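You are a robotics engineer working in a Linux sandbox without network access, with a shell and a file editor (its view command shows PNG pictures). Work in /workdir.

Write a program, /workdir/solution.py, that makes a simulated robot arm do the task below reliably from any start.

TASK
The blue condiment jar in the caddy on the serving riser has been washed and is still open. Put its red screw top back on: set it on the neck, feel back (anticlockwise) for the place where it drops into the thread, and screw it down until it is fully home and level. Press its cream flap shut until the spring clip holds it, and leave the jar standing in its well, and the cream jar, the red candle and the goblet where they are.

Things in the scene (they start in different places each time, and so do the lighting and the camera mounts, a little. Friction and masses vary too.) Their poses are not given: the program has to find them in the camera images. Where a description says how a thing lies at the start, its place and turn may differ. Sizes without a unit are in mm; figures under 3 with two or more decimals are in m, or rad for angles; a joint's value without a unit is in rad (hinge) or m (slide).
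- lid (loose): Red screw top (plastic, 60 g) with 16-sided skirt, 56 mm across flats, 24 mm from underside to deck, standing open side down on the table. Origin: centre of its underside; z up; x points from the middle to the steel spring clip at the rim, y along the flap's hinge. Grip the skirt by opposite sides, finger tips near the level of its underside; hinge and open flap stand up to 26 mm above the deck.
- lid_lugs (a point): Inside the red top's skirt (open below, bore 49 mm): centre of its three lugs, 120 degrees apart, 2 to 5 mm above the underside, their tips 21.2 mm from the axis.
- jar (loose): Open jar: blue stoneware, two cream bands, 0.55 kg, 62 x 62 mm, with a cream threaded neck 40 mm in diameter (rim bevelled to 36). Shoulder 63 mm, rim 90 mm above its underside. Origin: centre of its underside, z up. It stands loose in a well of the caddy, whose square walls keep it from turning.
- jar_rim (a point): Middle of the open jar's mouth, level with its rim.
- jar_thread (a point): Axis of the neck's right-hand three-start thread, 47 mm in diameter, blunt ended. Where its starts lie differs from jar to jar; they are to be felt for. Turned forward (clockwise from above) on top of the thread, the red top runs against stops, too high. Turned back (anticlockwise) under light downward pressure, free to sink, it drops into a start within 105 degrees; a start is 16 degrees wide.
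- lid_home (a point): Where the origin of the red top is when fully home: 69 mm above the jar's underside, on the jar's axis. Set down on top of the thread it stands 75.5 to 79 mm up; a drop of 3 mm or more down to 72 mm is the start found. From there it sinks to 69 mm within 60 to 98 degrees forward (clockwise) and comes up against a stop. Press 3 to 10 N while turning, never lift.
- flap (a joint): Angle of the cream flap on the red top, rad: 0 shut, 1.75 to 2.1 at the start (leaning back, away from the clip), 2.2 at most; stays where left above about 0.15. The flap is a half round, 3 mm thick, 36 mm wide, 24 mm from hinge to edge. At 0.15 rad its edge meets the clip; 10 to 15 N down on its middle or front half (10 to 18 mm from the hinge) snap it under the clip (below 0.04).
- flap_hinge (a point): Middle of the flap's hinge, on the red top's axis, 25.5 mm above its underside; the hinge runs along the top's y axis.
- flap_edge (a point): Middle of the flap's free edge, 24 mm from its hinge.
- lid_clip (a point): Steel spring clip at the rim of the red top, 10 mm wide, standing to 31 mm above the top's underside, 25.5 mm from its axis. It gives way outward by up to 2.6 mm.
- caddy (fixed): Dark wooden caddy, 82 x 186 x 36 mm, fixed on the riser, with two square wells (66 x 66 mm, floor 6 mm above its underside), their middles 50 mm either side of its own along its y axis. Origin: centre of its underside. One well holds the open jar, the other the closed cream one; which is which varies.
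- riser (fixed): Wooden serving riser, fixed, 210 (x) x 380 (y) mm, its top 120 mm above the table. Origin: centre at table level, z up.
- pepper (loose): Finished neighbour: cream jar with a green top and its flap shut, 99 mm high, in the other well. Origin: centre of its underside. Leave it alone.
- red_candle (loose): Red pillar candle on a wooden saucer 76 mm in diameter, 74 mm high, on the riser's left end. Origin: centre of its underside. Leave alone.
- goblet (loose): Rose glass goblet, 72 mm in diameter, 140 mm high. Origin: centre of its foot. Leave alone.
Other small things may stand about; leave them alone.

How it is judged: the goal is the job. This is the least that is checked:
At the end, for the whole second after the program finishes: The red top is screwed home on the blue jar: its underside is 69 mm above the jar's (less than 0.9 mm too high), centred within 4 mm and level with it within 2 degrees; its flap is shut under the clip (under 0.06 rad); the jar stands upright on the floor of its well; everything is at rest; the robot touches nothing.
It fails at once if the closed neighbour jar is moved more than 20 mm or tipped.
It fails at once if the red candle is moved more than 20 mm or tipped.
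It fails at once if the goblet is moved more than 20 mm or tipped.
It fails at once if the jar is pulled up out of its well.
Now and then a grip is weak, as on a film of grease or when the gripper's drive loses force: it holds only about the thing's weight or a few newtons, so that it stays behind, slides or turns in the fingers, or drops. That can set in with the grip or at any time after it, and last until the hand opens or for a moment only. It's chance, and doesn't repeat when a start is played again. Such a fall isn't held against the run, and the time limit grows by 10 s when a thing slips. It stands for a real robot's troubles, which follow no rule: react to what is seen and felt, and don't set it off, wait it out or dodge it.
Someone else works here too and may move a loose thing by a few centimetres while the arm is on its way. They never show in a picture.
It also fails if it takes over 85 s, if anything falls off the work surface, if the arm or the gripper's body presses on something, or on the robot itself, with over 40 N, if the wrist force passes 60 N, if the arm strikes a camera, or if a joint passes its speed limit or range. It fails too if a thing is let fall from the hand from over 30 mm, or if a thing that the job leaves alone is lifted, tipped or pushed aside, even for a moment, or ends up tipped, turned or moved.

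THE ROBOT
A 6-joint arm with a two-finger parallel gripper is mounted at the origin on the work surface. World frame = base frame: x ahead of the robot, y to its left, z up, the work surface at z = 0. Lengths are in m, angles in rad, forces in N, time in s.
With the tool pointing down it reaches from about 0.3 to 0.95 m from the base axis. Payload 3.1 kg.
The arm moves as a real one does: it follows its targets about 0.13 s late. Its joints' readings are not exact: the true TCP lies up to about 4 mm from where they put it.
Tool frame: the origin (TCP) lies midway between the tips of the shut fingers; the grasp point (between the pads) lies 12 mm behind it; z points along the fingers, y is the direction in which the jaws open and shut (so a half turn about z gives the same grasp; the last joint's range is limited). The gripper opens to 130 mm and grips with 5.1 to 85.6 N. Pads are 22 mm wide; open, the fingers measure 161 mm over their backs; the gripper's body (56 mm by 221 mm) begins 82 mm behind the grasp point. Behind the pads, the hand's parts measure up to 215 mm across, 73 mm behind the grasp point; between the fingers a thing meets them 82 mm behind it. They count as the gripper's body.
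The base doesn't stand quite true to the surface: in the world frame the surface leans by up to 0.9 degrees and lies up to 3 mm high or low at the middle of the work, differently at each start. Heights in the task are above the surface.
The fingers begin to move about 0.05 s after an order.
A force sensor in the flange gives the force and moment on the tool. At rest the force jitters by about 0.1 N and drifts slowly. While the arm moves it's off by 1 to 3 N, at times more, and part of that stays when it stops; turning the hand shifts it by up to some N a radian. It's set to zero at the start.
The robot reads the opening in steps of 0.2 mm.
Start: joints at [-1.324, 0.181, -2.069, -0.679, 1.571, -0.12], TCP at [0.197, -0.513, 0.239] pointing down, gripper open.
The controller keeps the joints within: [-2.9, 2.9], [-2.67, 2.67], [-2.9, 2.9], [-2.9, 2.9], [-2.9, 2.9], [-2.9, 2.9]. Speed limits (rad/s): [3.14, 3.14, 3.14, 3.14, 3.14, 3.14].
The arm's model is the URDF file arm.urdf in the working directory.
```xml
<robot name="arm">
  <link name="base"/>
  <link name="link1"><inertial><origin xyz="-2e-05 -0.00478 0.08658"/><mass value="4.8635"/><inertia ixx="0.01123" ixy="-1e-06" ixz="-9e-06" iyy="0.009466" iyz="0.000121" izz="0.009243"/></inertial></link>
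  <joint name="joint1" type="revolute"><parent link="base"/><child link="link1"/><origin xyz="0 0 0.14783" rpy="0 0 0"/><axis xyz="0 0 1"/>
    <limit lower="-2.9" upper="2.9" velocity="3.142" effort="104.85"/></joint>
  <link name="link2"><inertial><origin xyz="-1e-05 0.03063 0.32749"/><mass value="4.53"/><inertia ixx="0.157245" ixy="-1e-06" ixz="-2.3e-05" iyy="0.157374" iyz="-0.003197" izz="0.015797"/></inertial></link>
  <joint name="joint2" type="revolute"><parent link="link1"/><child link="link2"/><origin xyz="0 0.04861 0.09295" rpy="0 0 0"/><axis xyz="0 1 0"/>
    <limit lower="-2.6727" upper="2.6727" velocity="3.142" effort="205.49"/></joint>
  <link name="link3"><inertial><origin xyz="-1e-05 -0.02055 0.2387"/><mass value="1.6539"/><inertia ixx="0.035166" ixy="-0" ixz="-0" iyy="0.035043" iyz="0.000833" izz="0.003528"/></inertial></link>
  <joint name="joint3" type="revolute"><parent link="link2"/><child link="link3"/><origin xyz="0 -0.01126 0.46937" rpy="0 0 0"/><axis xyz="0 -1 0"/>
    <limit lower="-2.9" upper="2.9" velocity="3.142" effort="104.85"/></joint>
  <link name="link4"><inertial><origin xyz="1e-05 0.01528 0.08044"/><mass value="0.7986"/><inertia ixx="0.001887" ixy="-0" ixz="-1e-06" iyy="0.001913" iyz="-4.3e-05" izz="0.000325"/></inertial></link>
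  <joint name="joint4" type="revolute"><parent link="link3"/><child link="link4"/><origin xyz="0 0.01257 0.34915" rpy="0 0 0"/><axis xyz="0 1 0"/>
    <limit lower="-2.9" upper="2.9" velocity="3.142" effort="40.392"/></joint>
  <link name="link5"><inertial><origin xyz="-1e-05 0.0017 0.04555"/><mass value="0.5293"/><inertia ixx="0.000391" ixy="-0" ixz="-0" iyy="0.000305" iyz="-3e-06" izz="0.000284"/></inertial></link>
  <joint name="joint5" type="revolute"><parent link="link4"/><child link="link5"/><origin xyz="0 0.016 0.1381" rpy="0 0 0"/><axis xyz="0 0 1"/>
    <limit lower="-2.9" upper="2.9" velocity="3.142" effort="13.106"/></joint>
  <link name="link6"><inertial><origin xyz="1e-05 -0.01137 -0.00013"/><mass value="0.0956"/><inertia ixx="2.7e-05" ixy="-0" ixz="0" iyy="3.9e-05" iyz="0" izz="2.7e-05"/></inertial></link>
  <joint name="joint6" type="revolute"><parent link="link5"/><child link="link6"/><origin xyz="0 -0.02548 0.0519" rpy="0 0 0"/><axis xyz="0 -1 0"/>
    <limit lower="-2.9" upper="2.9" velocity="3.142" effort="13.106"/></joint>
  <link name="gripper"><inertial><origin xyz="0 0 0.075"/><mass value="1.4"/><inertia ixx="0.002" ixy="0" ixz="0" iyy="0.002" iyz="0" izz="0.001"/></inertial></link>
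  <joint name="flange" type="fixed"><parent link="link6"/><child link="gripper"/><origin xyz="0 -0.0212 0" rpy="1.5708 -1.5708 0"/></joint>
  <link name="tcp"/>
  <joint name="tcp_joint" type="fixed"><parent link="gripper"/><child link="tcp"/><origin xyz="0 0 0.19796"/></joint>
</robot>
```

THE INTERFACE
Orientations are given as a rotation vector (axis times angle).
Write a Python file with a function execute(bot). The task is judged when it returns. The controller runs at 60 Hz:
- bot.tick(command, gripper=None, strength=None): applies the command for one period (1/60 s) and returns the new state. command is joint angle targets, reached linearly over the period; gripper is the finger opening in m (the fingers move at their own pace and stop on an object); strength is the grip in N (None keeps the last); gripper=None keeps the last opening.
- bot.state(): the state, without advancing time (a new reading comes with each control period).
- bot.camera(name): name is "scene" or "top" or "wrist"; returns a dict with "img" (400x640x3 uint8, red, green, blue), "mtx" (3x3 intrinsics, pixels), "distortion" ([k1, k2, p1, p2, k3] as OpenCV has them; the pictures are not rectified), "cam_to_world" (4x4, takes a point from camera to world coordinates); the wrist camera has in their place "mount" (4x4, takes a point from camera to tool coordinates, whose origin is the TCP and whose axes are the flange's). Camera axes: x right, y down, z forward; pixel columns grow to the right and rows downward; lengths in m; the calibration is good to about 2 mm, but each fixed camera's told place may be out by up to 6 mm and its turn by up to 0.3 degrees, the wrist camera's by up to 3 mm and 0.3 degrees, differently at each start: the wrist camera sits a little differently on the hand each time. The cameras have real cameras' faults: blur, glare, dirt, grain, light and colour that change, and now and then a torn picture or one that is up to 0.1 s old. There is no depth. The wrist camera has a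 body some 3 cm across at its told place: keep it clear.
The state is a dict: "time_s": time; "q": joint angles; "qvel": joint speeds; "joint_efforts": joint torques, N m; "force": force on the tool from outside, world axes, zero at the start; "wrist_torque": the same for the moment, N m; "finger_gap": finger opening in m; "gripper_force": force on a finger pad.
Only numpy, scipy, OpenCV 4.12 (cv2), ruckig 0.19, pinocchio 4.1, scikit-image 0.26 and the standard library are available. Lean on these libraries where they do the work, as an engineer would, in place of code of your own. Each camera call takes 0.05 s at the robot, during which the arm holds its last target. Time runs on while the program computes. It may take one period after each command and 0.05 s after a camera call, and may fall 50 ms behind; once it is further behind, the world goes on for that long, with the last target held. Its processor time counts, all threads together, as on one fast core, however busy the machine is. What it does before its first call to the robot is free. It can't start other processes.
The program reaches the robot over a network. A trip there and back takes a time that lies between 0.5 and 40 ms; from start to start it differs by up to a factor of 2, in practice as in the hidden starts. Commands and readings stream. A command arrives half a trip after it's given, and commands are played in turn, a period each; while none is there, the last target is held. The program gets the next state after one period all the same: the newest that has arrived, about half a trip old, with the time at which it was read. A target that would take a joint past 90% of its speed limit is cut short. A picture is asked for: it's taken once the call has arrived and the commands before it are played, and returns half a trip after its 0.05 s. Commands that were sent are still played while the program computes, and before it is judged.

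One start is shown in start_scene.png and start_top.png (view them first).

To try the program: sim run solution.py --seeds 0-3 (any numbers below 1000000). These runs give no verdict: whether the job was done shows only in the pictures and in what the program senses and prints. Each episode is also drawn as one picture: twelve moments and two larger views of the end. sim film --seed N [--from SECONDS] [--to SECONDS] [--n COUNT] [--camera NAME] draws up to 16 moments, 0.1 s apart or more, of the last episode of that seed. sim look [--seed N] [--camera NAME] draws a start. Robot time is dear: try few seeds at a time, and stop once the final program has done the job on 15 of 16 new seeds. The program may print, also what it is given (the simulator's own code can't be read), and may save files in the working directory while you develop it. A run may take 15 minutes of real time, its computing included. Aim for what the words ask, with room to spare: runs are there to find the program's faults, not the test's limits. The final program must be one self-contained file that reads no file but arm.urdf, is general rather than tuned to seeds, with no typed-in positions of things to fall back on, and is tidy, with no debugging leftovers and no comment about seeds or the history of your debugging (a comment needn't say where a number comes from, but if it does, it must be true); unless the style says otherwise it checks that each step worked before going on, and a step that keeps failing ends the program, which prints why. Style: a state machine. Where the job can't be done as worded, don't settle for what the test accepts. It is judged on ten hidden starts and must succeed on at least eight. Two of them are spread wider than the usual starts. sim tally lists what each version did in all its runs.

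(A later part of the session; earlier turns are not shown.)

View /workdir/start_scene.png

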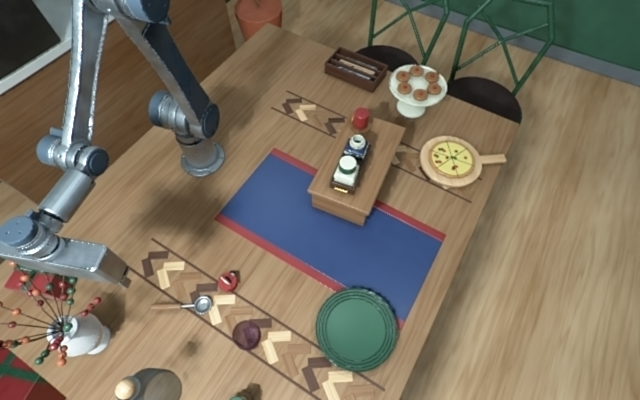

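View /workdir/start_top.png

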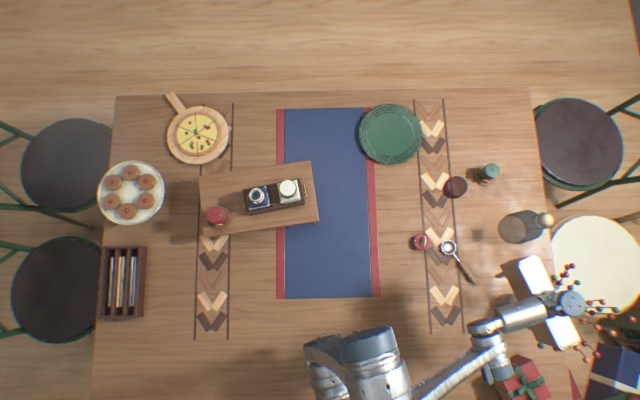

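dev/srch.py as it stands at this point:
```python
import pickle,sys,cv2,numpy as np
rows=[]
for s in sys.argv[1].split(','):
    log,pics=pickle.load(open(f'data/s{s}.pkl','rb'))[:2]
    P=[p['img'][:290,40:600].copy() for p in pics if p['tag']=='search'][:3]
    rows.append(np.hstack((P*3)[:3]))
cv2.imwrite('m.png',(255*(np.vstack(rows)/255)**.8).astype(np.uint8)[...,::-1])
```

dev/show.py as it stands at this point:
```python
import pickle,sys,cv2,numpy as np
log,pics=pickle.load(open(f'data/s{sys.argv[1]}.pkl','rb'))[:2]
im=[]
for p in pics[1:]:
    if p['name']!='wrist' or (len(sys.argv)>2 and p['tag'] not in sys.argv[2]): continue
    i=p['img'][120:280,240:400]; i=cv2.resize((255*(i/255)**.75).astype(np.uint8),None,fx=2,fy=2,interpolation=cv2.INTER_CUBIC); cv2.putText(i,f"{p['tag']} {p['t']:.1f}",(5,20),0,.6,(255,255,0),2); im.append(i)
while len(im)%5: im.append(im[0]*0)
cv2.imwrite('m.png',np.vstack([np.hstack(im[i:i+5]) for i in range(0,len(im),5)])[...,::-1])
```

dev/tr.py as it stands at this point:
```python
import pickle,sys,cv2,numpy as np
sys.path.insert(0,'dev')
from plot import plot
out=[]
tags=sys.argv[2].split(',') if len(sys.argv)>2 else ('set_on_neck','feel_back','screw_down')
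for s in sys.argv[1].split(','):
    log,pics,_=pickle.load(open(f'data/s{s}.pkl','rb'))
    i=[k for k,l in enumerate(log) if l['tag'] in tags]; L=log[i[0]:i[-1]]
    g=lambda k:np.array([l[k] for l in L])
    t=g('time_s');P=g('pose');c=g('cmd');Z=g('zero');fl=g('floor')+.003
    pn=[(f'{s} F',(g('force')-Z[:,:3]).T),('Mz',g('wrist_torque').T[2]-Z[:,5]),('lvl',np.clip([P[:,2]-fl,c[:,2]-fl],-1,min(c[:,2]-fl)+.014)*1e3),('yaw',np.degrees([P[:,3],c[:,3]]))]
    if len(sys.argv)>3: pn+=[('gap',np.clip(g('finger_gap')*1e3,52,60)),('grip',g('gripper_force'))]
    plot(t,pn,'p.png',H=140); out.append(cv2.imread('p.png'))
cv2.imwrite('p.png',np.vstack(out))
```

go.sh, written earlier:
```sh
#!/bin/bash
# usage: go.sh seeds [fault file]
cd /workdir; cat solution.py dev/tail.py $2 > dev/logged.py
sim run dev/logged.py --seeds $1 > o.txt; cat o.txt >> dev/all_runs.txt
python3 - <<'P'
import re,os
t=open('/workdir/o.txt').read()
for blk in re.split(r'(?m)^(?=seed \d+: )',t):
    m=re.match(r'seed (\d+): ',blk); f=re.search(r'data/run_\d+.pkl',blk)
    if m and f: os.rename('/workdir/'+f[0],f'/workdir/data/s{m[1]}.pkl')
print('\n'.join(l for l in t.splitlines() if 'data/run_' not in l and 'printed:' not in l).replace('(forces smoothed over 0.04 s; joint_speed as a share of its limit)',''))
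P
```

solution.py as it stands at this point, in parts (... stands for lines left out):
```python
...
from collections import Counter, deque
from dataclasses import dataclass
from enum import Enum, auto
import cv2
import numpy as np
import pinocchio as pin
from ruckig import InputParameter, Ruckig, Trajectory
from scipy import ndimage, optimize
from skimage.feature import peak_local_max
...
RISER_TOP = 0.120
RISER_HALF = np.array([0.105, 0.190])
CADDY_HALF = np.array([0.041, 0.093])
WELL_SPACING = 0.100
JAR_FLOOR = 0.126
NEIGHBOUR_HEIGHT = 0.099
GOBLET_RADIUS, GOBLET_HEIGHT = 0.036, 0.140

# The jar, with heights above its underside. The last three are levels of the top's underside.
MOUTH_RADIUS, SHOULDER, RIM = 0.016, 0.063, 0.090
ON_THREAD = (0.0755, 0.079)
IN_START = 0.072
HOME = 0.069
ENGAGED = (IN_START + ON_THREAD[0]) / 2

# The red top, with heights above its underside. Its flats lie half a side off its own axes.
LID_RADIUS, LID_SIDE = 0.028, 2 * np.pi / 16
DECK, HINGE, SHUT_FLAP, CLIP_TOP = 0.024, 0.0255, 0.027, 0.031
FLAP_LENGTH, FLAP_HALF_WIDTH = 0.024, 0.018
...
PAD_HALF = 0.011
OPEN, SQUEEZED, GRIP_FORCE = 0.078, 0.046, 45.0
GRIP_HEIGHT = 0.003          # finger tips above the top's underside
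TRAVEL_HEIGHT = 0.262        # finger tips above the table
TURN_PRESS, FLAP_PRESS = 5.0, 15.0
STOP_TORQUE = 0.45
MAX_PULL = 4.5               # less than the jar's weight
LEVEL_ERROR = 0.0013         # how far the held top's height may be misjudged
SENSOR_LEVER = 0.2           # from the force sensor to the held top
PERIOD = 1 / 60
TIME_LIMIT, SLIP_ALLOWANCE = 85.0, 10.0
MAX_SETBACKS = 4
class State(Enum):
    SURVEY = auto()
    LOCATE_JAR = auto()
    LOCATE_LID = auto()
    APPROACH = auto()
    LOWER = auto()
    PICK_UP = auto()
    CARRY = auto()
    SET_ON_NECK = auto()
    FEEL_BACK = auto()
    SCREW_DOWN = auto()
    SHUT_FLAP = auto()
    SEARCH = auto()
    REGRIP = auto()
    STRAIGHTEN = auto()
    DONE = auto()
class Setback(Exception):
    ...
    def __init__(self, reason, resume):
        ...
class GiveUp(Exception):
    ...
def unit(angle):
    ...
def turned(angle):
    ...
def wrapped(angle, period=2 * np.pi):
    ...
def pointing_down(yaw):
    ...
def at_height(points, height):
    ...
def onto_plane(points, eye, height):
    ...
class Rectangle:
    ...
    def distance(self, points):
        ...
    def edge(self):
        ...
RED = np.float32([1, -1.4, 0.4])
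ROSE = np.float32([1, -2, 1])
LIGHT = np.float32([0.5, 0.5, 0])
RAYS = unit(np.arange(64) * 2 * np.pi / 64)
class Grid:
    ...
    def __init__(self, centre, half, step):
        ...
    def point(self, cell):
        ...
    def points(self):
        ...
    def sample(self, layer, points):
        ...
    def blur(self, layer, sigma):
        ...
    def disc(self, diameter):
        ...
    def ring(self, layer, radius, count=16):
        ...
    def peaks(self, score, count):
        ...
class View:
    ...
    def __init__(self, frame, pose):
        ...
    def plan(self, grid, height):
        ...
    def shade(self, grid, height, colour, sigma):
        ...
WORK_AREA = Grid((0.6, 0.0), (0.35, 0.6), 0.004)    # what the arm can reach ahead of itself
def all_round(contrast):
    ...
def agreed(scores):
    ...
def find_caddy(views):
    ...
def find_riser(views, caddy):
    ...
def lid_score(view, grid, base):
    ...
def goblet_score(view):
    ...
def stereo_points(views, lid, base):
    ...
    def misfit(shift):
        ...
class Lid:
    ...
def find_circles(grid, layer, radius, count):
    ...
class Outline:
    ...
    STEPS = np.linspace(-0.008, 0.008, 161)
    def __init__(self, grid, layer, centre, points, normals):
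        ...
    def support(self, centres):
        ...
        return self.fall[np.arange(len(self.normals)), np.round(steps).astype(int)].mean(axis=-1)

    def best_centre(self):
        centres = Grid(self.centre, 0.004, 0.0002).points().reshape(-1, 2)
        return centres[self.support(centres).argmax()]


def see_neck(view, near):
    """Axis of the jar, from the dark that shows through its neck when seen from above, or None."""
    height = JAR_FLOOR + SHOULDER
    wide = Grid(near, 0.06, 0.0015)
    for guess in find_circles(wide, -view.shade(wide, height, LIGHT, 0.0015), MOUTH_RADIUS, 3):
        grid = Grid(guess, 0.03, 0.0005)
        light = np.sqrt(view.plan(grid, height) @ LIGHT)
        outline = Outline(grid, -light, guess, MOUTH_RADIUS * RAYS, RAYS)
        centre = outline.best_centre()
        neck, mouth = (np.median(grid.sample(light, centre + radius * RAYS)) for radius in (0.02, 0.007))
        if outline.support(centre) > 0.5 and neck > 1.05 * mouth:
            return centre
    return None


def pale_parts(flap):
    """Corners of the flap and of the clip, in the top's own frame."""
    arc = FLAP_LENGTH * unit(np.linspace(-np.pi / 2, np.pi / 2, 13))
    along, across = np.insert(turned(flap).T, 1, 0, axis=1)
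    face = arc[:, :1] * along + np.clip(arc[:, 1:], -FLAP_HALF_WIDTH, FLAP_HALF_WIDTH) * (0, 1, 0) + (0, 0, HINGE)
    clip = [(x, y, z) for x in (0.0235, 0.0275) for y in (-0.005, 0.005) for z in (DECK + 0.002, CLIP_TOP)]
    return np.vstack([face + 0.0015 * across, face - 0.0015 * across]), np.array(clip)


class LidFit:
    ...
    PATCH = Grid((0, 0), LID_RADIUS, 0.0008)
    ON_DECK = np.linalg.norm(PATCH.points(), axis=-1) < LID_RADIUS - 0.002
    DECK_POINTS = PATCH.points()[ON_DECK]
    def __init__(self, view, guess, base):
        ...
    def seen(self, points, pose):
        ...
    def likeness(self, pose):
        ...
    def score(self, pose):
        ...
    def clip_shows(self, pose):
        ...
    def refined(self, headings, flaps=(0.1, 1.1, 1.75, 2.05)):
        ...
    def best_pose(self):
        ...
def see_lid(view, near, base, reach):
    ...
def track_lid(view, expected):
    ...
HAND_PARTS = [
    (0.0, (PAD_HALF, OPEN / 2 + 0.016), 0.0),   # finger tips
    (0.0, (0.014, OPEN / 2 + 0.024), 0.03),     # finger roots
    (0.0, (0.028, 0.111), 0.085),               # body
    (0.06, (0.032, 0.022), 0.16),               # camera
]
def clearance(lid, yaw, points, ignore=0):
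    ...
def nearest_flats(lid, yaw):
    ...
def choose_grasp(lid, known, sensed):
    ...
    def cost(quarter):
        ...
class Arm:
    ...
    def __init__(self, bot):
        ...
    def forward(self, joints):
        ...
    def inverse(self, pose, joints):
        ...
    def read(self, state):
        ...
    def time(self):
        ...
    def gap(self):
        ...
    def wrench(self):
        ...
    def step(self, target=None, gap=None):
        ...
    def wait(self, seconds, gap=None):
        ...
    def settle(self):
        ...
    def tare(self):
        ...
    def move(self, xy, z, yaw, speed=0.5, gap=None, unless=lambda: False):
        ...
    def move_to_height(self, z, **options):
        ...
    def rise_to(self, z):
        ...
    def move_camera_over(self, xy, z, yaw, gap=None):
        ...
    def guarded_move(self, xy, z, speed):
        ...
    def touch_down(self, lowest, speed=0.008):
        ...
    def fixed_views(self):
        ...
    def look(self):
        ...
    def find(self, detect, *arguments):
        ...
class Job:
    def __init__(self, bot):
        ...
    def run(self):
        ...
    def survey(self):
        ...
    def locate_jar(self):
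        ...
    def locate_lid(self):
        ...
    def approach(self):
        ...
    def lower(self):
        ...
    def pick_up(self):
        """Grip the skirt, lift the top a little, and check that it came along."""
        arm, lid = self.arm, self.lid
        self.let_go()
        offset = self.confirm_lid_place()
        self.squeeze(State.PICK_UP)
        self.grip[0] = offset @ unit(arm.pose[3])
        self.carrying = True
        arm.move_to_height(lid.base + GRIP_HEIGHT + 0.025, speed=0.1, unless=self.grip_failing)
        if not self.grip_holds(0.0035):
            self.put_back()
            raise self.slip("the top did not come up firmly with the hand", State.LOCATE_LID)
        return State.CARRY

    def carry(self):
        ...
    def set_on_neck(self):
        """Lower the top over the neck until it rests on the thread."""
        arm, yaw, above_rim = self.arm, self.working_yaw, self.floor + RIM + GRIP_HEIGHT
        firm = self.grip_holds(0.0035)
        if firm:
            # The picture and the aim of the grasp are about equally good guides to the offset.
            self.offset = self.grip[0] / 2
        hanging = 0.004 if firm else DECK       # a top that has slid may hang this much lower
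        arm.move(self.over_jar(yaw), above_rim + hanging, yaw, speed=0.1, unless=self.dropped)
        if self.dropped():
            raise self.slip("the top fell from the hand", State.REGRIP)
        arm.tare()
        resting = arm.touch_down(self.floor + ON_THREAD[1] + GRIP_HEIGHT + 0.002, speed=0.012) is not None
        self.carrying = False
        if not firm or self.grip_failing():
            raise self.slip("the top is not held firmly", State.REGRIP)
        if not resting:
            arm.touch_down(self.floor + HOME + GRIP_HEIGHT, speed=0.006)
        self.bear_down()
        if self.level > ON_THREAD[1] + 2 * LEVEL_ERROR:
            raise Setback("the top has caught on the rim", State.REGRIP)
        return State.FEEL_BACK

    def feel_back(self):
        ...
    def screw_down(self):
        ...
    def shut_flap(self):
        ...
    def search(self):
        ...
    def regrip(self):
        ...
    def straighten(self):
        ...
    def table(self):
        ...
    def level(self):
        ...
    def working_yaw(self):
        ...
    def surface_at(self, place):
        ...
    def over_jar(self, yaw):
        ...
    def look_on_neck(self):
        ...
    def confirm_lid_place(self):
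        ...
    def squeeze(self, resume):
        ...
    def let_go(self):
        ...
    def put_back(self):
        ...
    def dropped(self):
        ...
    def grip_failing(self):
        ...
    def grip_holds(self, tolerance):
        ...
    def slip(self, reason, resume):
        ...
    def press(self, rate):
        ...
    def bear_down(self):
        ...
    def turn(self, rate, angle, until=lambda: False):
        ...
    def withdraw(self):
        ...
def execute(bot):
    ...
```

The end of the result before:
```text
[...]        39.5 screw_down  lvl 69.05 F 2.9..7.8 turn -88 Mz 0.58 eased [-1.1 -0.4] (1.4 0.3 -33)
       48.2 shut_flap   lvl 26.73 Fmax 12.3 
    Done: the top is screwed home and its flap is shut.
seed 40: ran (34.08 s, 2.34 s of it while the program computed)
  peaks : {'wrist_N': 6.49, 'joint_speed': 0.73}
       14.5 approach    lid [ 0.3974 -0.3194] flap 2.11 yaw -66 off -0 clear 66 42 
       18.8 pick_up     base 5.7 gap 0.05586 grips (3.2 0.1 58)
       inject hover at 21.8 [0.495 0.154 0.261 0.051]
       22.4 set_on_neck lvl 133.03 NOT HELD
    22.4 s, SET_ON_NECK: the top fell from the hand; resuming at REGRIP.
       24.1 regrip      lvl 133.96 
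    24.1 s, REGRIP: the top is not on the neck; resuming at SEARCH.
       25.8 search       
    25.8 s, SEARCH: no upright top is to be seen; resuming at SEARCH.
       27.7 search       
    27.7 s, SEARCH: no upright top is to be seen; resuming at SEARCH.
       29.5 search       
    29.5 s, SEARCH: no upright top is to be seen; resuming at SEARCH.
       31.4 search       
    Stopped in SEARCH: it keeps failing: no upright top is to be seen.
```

```bash
cd /workdir; python3 dev/srch.py 38,40; cp m.png m2.png; python3 dev/show.py 38 set_on_neck,regrip; cp m.png m3.png; python3 dev/show.py 40 set_on_neck,regrip; python3 -c "
import cv2,numpy as np
a=[cv2.imread(f) for f in('m2.png','m3.png','m.png')]
cv2.imwrite('m.png',np.vstack([x[:,:1600] for x in a]))"
```

View /workdir/m.png

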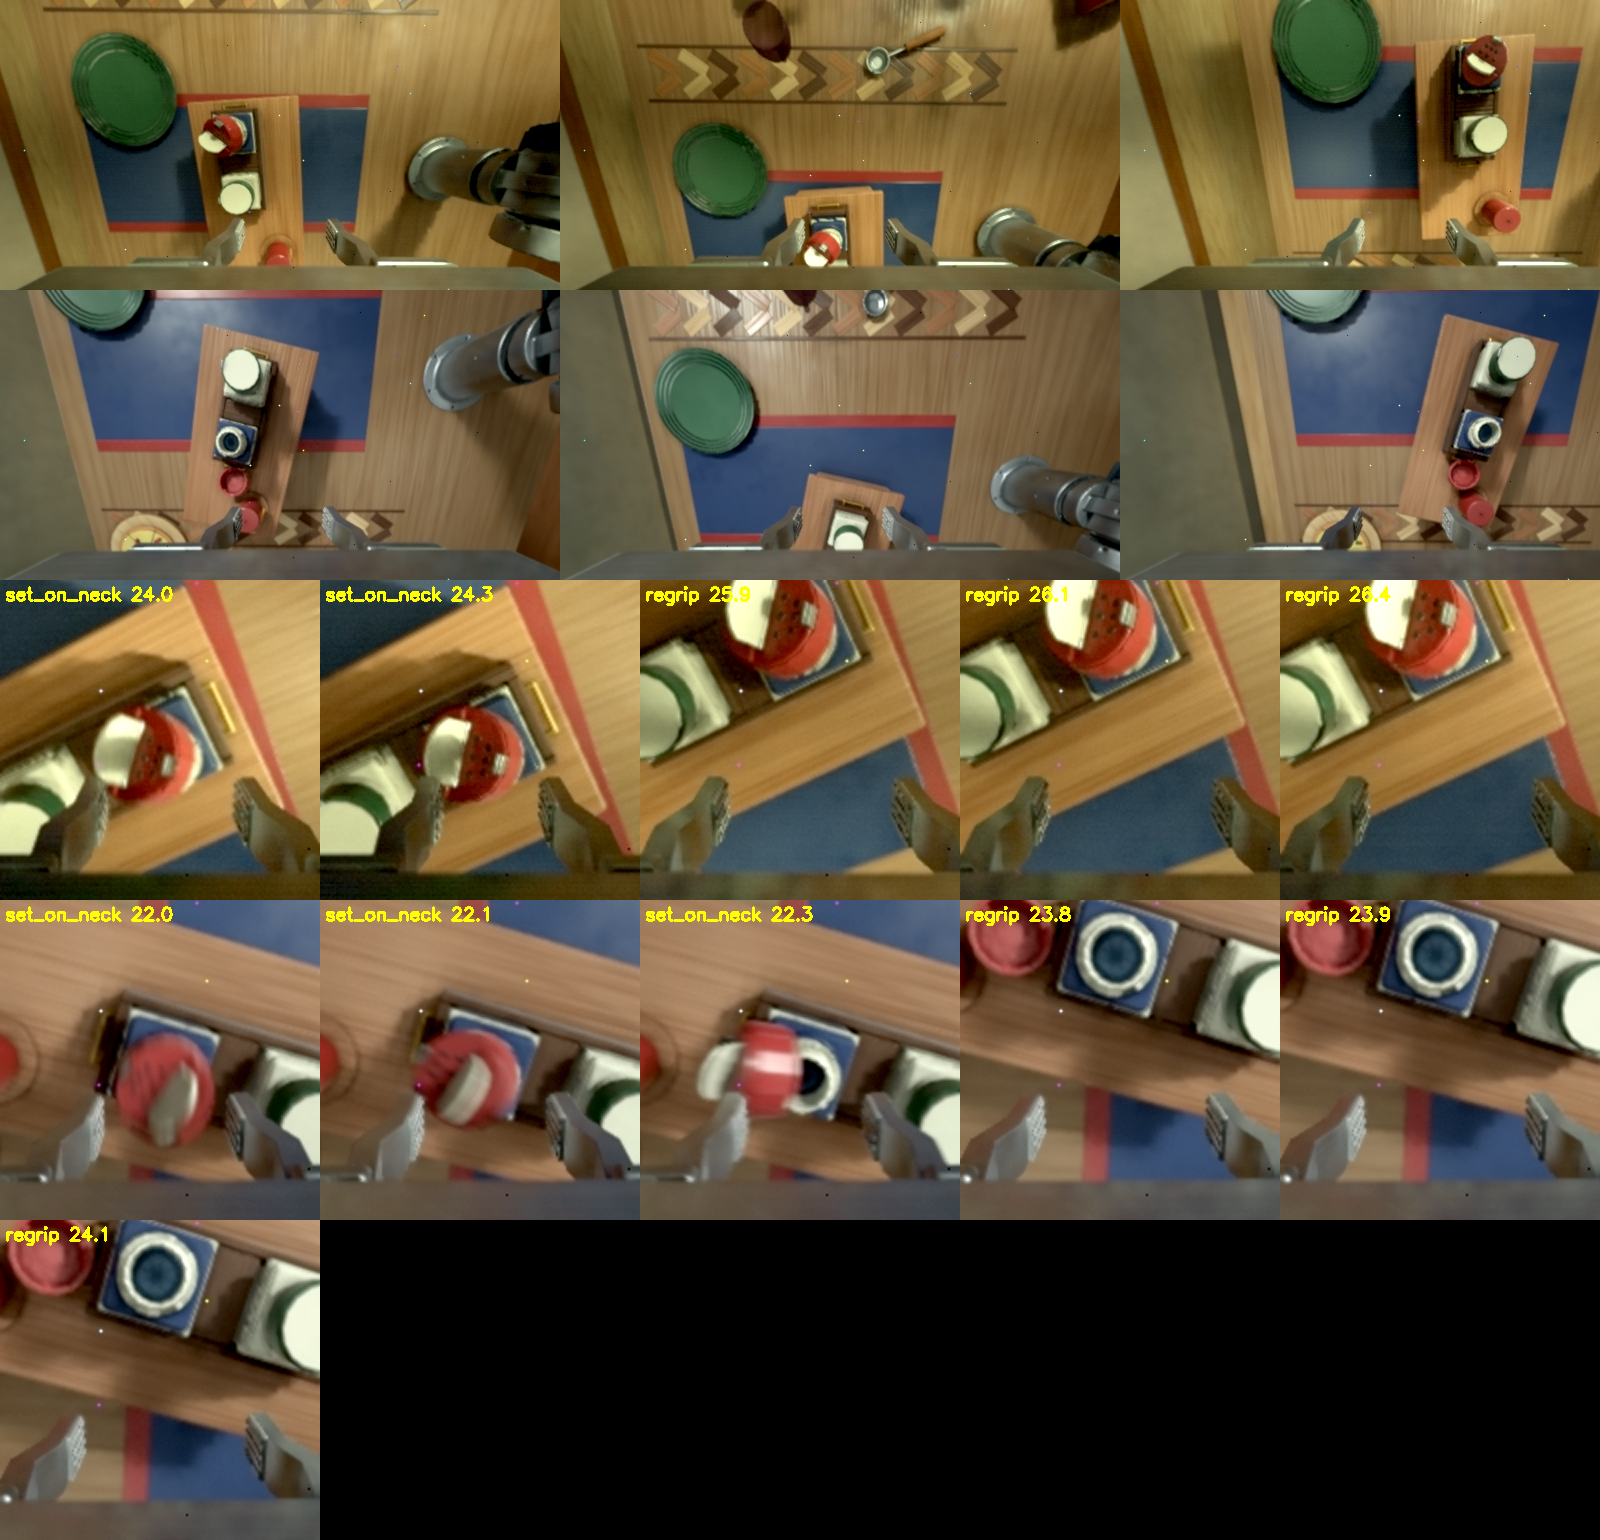

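```bash
cd /workdir; cat > dev/off.txt <<'E'
_oj=Job.over_jar
def _oj2(self,yaw):
    p=_oj(self,yaw)
    return p+_OFF*unit(1.0+100*self.floor*100) if not _S.get('done') else p
Job.over_jar=_oj2
E
(cat dev/f_base.py dev/off.txt; echo "_KIND,_DUR,_GAP,_STR,_OFF='askew',.3,.062,45,.005"; echo "_when=lambda b,a: b.tag=='set_on_neck' and b.job.level<.092") > dev/f_askew.py
(cat dev/f_base.py dev/off.txt; echo "_KIND,_DUR,_GAP,_STR,_OFF='off',0,None,45,.003"; echo "_when=lambda b,a: b.tag=='regrip'") > dev/f_off.py
F='survey|locate_lid  |drawn|lower  |carry  |locate_jar|^. run|approach  |pick_up  '
dev/go.sh 41-43 dev/f_askew.py | grep -v -E "$F"; dev/go.sh 44-45 dev/f_off.py | grep -v -E "$F"
```

```text
seed 41: ran (38.79 s, 3.31 s of it while the program computed)
  peaks : {'wrist_N': 12.77, 'joint_speed': 0.72}; upsets: ['lid was moved 15 mm at 11.1 s']
       inject askew at 24.6 [0.549 0.15  0.22  0.021]
       25.3 set_on_neck lvl 86.49 (-1.6 0.2 34)
    25.3 s, SET_ON_NECK: the top has caught on the rim; resuming at REGRIP.
       27.5 regrip      lvl 133.98 
    27.5 s, REGRIP: the top is not on the neck; resuming at SEARCH.
       29.4 search       
    29.4 s, SEARCH: no upright top is to be seen; resuming at SEARCH.
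       31.1 search       
    31.1 s, SEARCH: no upright top is to be seen; resuming at SEARCH.
       33.5 search       
    33.5 s, SEARCH: no upright top is to be seen; resuming at SEARCH.
       35.9 search       
    Stopped in SEARCH: it keeps failing: no upright top is to be seen.
seed 42: ran (36.65 s, 3.11 s of it while the program computed)
  peaks : {'wrist_N': 14.57, 'joint_speed': 0.72}
       inject askew at 23.3 [ 0.573  0.14   0.223 -0.008]
       23.9 set_on_neck lvl 87.09 (0.3 0.2 -101)
    23.9 s, SET_ON_NECK: the top has caught on the rim; resuming at REGRIP.
       26.1 regrip      lvl 133.99 
    26.1 s, REGRIP: the top is not on the neck; resuming at SEARCH.
       27.9 search       
    27.9 s, SEARCH: no upright top is to be seen; resuming at SEARCH.
       29.9 search       
    29.9 s, SEARCH: no upright top is to be seen; resuming at SEARCH.
       32.1 search       
    32.1 s, SEARCH: no upright top is to be seen; resuming at SEARCH.
       34.1 search       
    Stopped in SEARCH: it keeps failing: no upright top is to be seen.
seed 43: ran (61.05 s, 0.29 s of it while the program computed)
  peaks : {'wrist_N': 13.41, 'joint_speed': 0.73}
       inject askew at 23.3 [ 0.553  0.056  0.222 -0.159]
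       24.0 set_on_neck lvl 86.84 (1.3 0.6 101)
    24.0 s, SET_ON_NECK: the top has caught on the rim; resuming at REGRIP.
       25.7 regrip      lvl 134.01 
    25.7 s, REGRIP: the top leans on the neck; resuming at STRAIGHTEN.
       32.9 straighten   
       41.8 regrip      lvl 76.27 (0.4 0.8 57)
       46.7 feel_back   lvl 71.57 F 2.3..9.7 turn 58 Mz 0.17 eased [-0.4  0.3] (-0.1 0.8 58)
       51.1 screw_down  lvl 68.96 F 2.7..6.1 turn -88 Mz 0.58 eased [-0.6  0.3] (0.2 0.5 56)
       58.8 shut_flap   lvl 27.03 Fmax 12.3 
    Done: the top is screwed home and its flap is shut.
seed 44: ran (54.45 s, 0.33 s of it while the program computed)
  peaks : {'wrist_N': 14.64, 'joint_speed': 0.72}
    19.2 s, PICK_UP: the top did not come up firmly with the hand; resuming at LOCATE_LID.
       34.6 set_on_neck lvl 79.51 (1.4 0.0 -56)
       39.9 feel_back   lvl 71.97 F 1.5..6.6 turn 59 Mz 0.09 eased [-0.9  2.3] (1.3 0.3 -57)
       44.4 screw_down  lvl 69.23 F 3.0..6.3 turn -92 Mz 0.58 eased [-1.   2.3] (2.3 -0.5 -55)
       52.2 shut_flap   lvl 27.09 Fmax 13.4 
    Done: the top is screwed home and its flap is shut.
seed 45: ran (30.27 s, 0.41 s of it while the program computed)
  peaks : {'wrist_N': 3.14, 'joint_speed': 0.73}
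    5.5 s, LOCATE_JAR: the jar's neck is not where it was seen; resuming at SURVEY.
    13.1 s, LOCATE_JAR: the jar's neck is not where it was seen; resuming at SURVEY.
    20.6 s, LOCATE_JAR: the jar's neck is not where it was seen; resuming at SURVEY.
    Stopped in LOCATE_JAR: it keeps failing: the jar's neck is not where it was seen.
```

```bash
cd /workdir; python3 dev/show.py 45 locate_jar; cp m.png m2.png;  python3 dev/show.py 41 set_on_neck,regrip; cp m.png m3.png; python3 dev/show.py 42 set_on_neck,regrip; cp m.png m4.png; python3 dev/show.py 44 pick_up; python3 -c "
import cv2,numpy as np
a=[cv2.imread(f)[:320] for f in('m2.png','m3.png','m4.png','m.png')]
cv2.imwrite('m.png',np.vstack(a))"; python3 dev/tr.py 44 pick_up g
cat > dev/neck2.py <<'E'
import sys,pickle,glob; sys.path.insert(0,'.')
from solution import *
for f in sorted(glob.glob('data/s[0-9]*.pkl')):
    log,pics,inf=pickle.load(open(f,'rb')); o=[]
    for p in [p for p in pics if p['tag']=='locate_jar'][:2]:
        view=View(p,p['T']@p['M']); near=view.eye[:2]; height=JAR_FLOOR+SHOULDER
        wide = Grid(near, 0.06, 0.0015); r=[]
        for guess in find_circles(wide, -view.shade(wide, height, LIGHT, 0.0015), MOUTH_RADIUS, 3):
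            grid = Grid(guess, 0.03, 0.0005); light = np.sqrt(view.plan(grid, height) @ LIGHT)
            ol = Outline(grid, -light, guess, MOUTH_RADIUS * RAYS, RAYS); c=ol.best_centre()
            n,m=(np.median(grid.sample(light, c + radius * RAYS)) for radius in (0.02, 0.007))
            r.append('%.0fmm %.2f %.2f'%(1e3*np.linalg.norm(c-near),ol.support(c),n/m))
        o.append(', '.join(r[:2]))
    print(f,' | '.join(o))
E
python3 dev/neck2.py
```

View /workdir/m.png

View /workdir/p.png

```text
data/s0.pkl 7mm 0.69 1.61, 40mm 0.41 1.27 | 4mm 0.67 1.42, 54mm 0.45 1.18
data/s1.pkl 2mm 0.69 2.20, 38mm 0.35 1.34 | 3mm 0.69 2.36, 33mm 0.34 1.39
data/s11.pkl 10mm 0.68 2.09, 25mm 0.34 1.39 | 6mm 0.71 1.88, 38mm 0.37 1.41
data/s2.pkl 10mm 0.64 1.57, 43mm 0.40 1.17 | 4mm 0.60 1.44, 32mm 0.49 1.13
data/s20.pkl 9mm 0.70 3.14, 42mm 0.35 2.32 | 2mm 0.69 2.54, 38mm 0.32 1.80
data/s21.pkl 6mm 0.67 2.65, 38mm 0.47 1.95 | 5mm 0.70 2.23, 39mm 0.42 2.00
data/s27.pkl 6mm 0.62 1.72, 43mm 0.43 1.19 | 7mm 0.63 1.68, 28mm 0.38 1.17
data/s3.pkl 7mm 0.69 2.47, 42mm 0.39 1.55 | 2mm 0.68 2.08, 38mm 0.32 1.38
data/s30.pkl 6mm 0.68 2.15, 45mm 0.43 1.32 | 1mm 0.69 1.83, 35mm 0.34 1.37
data/s31.pkl 6mm 0.54 1.69, 32mm 0.31 1.25 | 8mm 0.53 1.68, 37mm 0.32 1.72
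data/s32.pkl 2mm 0.65 2.66, 36mm 0.40 2.00 | 3mm 0.65 2.47, 39mm 0.38 1.64
data/s33.pkl 4mm 0.69 2.71, 52mm 0.46 1.54 | 8mm 0.70 2.21, 37mm 0.35 1.53
data/s34.pkl 8mm 0.70 2.51, 43mm 0.50 1.76 | 2mm 0.67 1.86, 36mm 0.33 1.59
data/s35.pkl 10mm 0.69 1.75, 39mm 0.31 1.22 | 4mm 0.69 1.65, 31mm 0.39 1.28
data/s36.pkl 3mm 0.70 2.14, 41mm 0.39 1.35 | 6mm 0.70 2.00, 38mm 0.35 1.41
data/s37.pkl 11mm 0.67 2.13, 49mm 0.41 1.37 | 1mm 0.68 1.89, 41mm 0.35 1.21
data/s38.pkl 9mm 0.68 2.71, 29mm 0.32 1.44 | 4mm 0.69 2.19, 35mm 0.28 1.35
data/s39.pkl 5mm 0.66 2.20, 39mm 0.38 2.01 | 5mm 0.63 2.03, 32mm 0.36 1.20
data/s4.pkl 2mm 0.70 2.36, 37mm 0.43 1.49 | 4mm 0.70 2.16, 39mm 0.38 1.47
data/s40.pkl 2mm 0.69 2.67, 50mm 0.46 1.35 | 4mm 0.67 1.95, 53mm 0.44 1.34
data/s41.pkl 1mm 0.66 2.41, 38mm 0.34 1.40 | 4mm 0.66 2.02, 41mm 0.40 1.36
data/s42.pkl 8mm 0.59 1.80, 39mm 0.38 1.20 | 1mm 0.63 2.04, 48mm 0.41 1.22
data/s43.pkl 4mm 0.68 2.49, 32mm 0.39 1.71 | 7mm 0.68 2.31, 41mm 0.37 1.56
data/s44.pkl 8mm 0.69 2.44, 48mm 0.41 1.62 | 3mm 0.68 2.22, 40mm 0.34 1.53
data/s45.pkl 4mm 0.53 1.36, 33mm 0.33 1.12 | 2mm 0.46 1.39, 34mm 0.32 1.17
data/s5.pkl 4mm 0.68 2.72, 44mm 0.39 1.80 | 7mm 0.68 2.25, 45mm 0.40 1.34
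data/s6.pkl 5mm 0.55 1.74, 41mm 0.43 1.24 | 3mm 0.52 1.69, 37mm 0.38 1.39
data/s7.pkl 4mm 0.62 1.95, 31mm 0.34 1.23 | 0mm 0.63 1.84, 33mm 0.38 1.21
data/s8.pkl 13mm 0.69 2.13, 41mm 0.34 1.28 | 0mm 0.68 2.06, 34mm 0.35 1.48
data/s9.pkl 3mm 0.64 1.58, 38mm 0.40 1.15 | 5mm 0.59 1.43, 41mm 0.34 1.12
```

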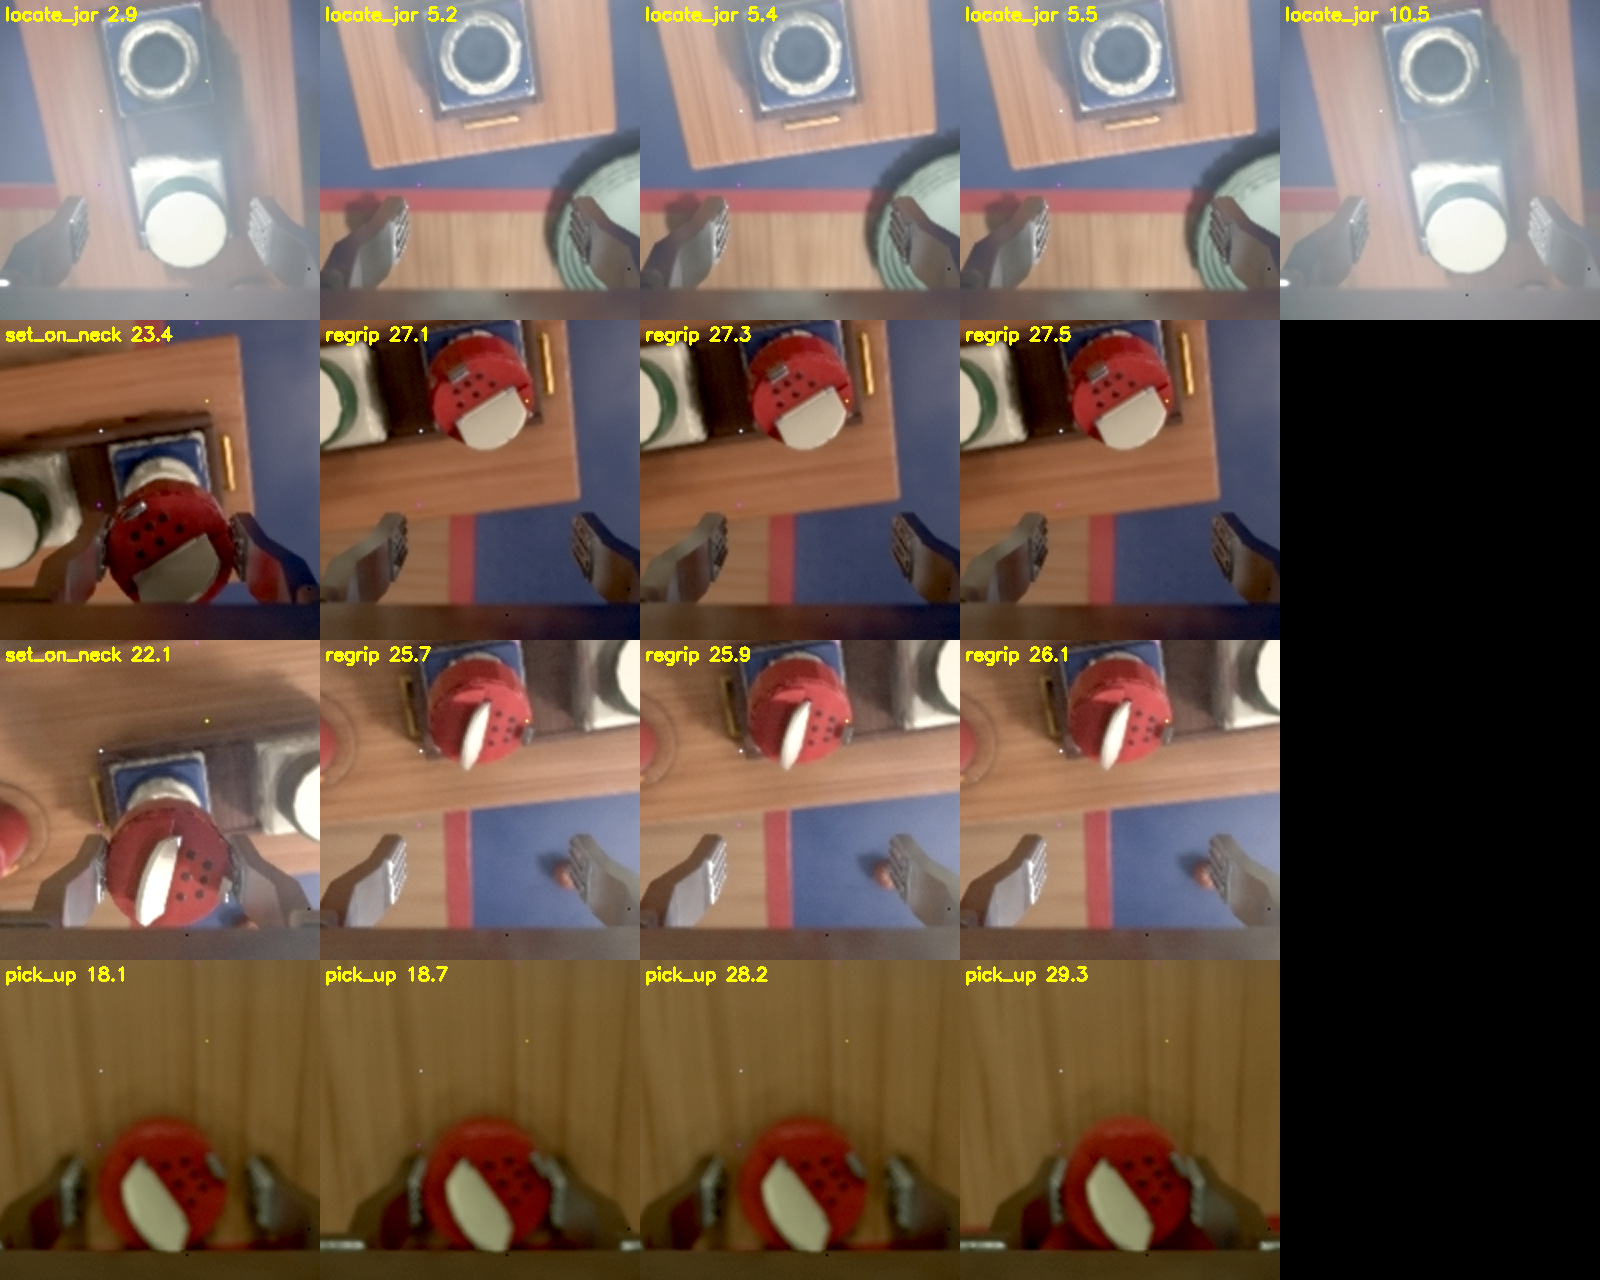

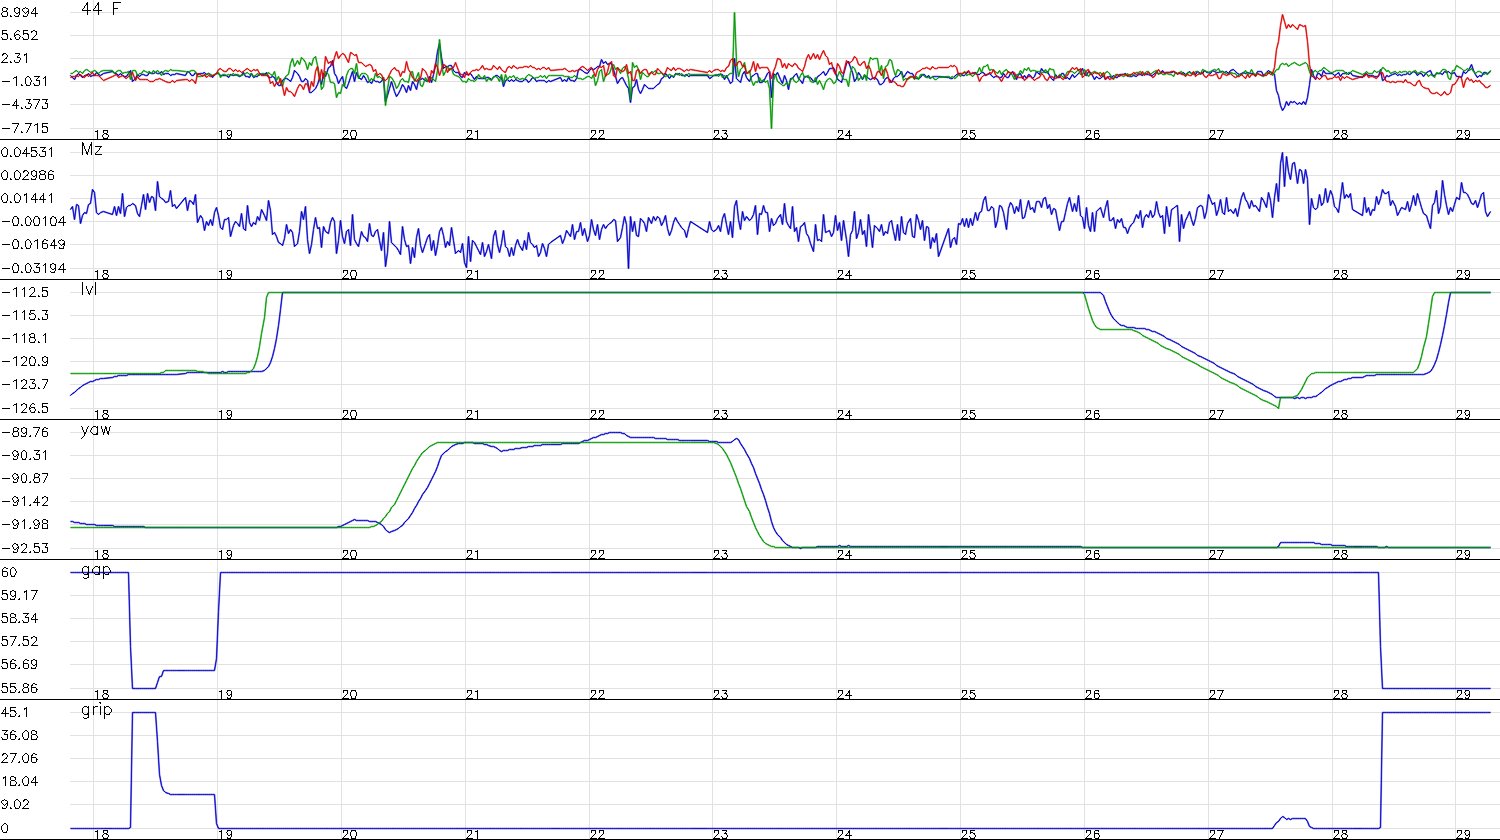

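```bash
cd /workdir; python3 - <<'E'
s=open('solution.py').read()
def rep(a,b):
    global s
    assert s.count(a)==1,(s.count(a),a); s=s.replace(a,b)
a=s.index("def see_neck"); b=s.index("def pale_parts")
s=s[:a]+'''def see_neck(view, near):
    """Axis of the jar, from the light ring of its neck as seen from above, or None.

    The ring's inner edge is the foot of the neck where the bore is lit, and the rim where it is in shade."""
    height = JAR_FLOOR + THREAD_CREST
    wide = Grid(near, 0.05, 0.0015)
    for guess in find_circles(wide, -view.shade(wide, height, LIGHT, 0.0015), MOUTH_RADIUS, 3):
        grid = Grid(guess, 0.036, 0.0005)
        light = np.sqrt(view.plan(grid, height) @ LIGHT)
        bore = [onto_plane(at_height(guess + MOUTH_RADIUS * RAYS, JAR_FLOOR + end), view.eye, height) - guess
                for end in (SHOULDER, RIM)]
        outline = Outline(grid, light, guess, np.vstack([*bore, THREAD_RADIUS * RAYS]), np.vstack([-RAYS, -RAYS, RAYS]))
        centre = outline.best_centre()
        mouth, neck, shoulder = (grid.sample(light, centre + radius * RAYS) for radius in (0.01, 0.019, 0.027))
        if np.mean(neck > np.maximum(mouth, shoulder)) > 0.75 and np.median(neck / mouth) > 1.08:
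            return centre
    return None


'''+s[b:]
rep("MOUTH_RADIUS, SHOULDER, RIM = 0.016, 0.063, 0.090\n","MOUTH_RADIUS, THREAD_RADIUS = 0.016, 0.0235\nSHOULDER, THREAD_CREST, RIM = 0.063, 0.078, 0.090\n")
rep('''            raise Setback("the top has caught on the rim", State.REGRIP)
''','''            self.carrying = True
            arm.move_to_height(above_rim + 0.01, speed=0.05)
            self.eased = 0.0025 * unit(self.setbacks[State.SET_ON_NECK] * 2 * np.pi / 3)
            raise Setback("the top has caught on the rim", State.SET_ON_NECK)
''')
rep('''        arm.move(self.over_jar(yaw), above_rim + hanging, yaw,''','''        arm.move(self.over_jar(yaw), min(above_rim + hanging, arm.target[2]), yaw,''')
open('solution.py','w').write(s)
E
cat > dev/neck2.py <<'E'
import sys,pickle,glob; sys.path.insert(0,'.')
from solution import *
np.set_printoptions(precision=1,suppress=True,floatmode='fixed',sign=' ')
ims=[]
for f in sorted(glob.glob('data/s[0-9]*.pkl')):
    log,pics,inf=pickle.load(open(f,'rb')); o=[];C=[]
    for p in [p for p in pics if p['tag']=='locate_jar'][:2]:
        view=View(p,p['T']@p['M']); near=view.eye[:2]; c=see_neck(view,near); C.append(c)
        fp=[see_neck(view,near+.085*unit(k)) for k in np.arange(8)*np.pi/4]
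        g=Grid(c,.03,.0004); im=view.plan(g,.204); light=np.sqrt(im@LIGHT)
        m,n,sh=(g.sample(light,c+r*RAYS) for r in(.01,.019,.027)); o.append('%.2f %.2f fp%d'%(np.mean(n>np.maximum(m,sh)),np.median(n/m),sum(x is not None for x in fp)))
        im=(im-12).astype(np.uint8); cv2.circle(im,(75,75),59,(255,0,0)); cv2.circle(im,(75,75),40,(255,0,0)); ims.append(im)
    print(f,*o,(np.mean(C,0)-inf['jar'])*1e3)
cv2.imwrite('m.png',np.vstack([np.hstack(ims[i:i+10]) for i in range(0,len(ims)-9,10)])[...,::-1])
E
python3 dev/neck2.py
```

View /workdir/m.png

```text
data/s0.pkl 1.00 1.58 fp0 1.00 1.43 fp0 [ 0.1  0.1]
data/s1.pkl 1.00 2.21 fp0 1.00 2.18 fp0 [-1.2  0.1]
data/s11.pkl 1.00 2.16 fp0 1.00 1.92 fp0 [ 0.1  0.8]
data/s2.pkl 1.00 1.56 fp0 1.00 1.44 fp0 [ 0.3  1.0]
data/s20.pkl 1.00 2.94 fp0 1.00 2.49 fp0 [ 0.0  0.1]
data/s21.pkl 1.00 2.65 fp0 1.00 2.23 fp0 [ 0.1  0.1]
data/s27.pkl 1.00 1.67 fp0 1.00 1.71 fp0 [-0.0  0.1]
data/s3.pkl 1.00 2.40 fp0 1.00 2.14 fp0 [ 0.0  0.1]
data/s30.pkl 1.00 2.27 fp0 1.00 1.89 fp0 [ 0.3  0.1]
data/s31.pkl 0.98 1.71 fp0 1.00 1.72 fp0 [-0.0 -0.3]
data/s32.pkl 1.00 2.70 fp0 1.00 2.34 fp0 [-0.1  0.0]
data/s33.pkl 1.00 2.72 fp0 1.00 2.21 fp0 [ 0.2 -0.2]
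data/s34.pkl 1.00 2.52 fp0 1.00 1.91 fp0 [ 0.0 -0.1]
data/s35.pkl 1.00 1.74 fp0 1.00 1.65 fp0 [ 0.2  0.1]
data/s36.pkl 1.00 2.16 fp0 1.00 1.94 fp0 [ 0.2  0.1]
data/s37.pkl 1.00 2.12 fp0 1.00 1.90 fp0 [ 0.2  0.1]
data/s38.pkl 1.00 2.84 fp0 1.00 2.17 fp0 [-0.1 -0.1]
data/s39.pkl 1.00 2.21 fp0 1.00 2.06 fp0 [ 0.0 -0.1]
data/s4.pkl 1.00 2.41 fp0 1.00 2.14 fp0 [ 0.1  0.2]
data/s40.pkl 1.00 2.61 fp0 1.00 2.09 fp0 [ 0.2  0.1]
data/s41.pkl 1.00 2.38 fp0 1.00 2.02 fp0 [ 0.1  0.1]
data/s42.pkl 1.00 1.80 fp0 1.00 2.04 fp0 [ 0.2 -0.1]
data/s43.pkl 1.00 2.49 fp0 1.00 2.21 fp0 [-0.0 -0.0]
data/s44.pkl 1.00 2.39 fp0 1.00 2.24 fp0 [ 0.0  0.1]
data/s45.pkl 1.00 1.32 fp0 1.00 1.38 fp0 [-0.1  3.4]
data/s5.pkl 1.00 2.64 fp0 1.00 2.34 fp0 [-0.5  0.1]
data/s6.pkl 1.00 1.68 fp0 1.00 1.73 fp0 [ 0.2 -0.2]
data/s7.pkl 1.00 1.88 fp0 1.00 1.83 fp0 [-0.2 -0.2]
data/s8.pkl 1.00 2.05 fp0 1.00 2.14 fp0 [ 0.1  0.0]
data/s9.pkl 1.00 1.56 fp0 1.00 1.41 fp0 [ 0.2  0.0]
```

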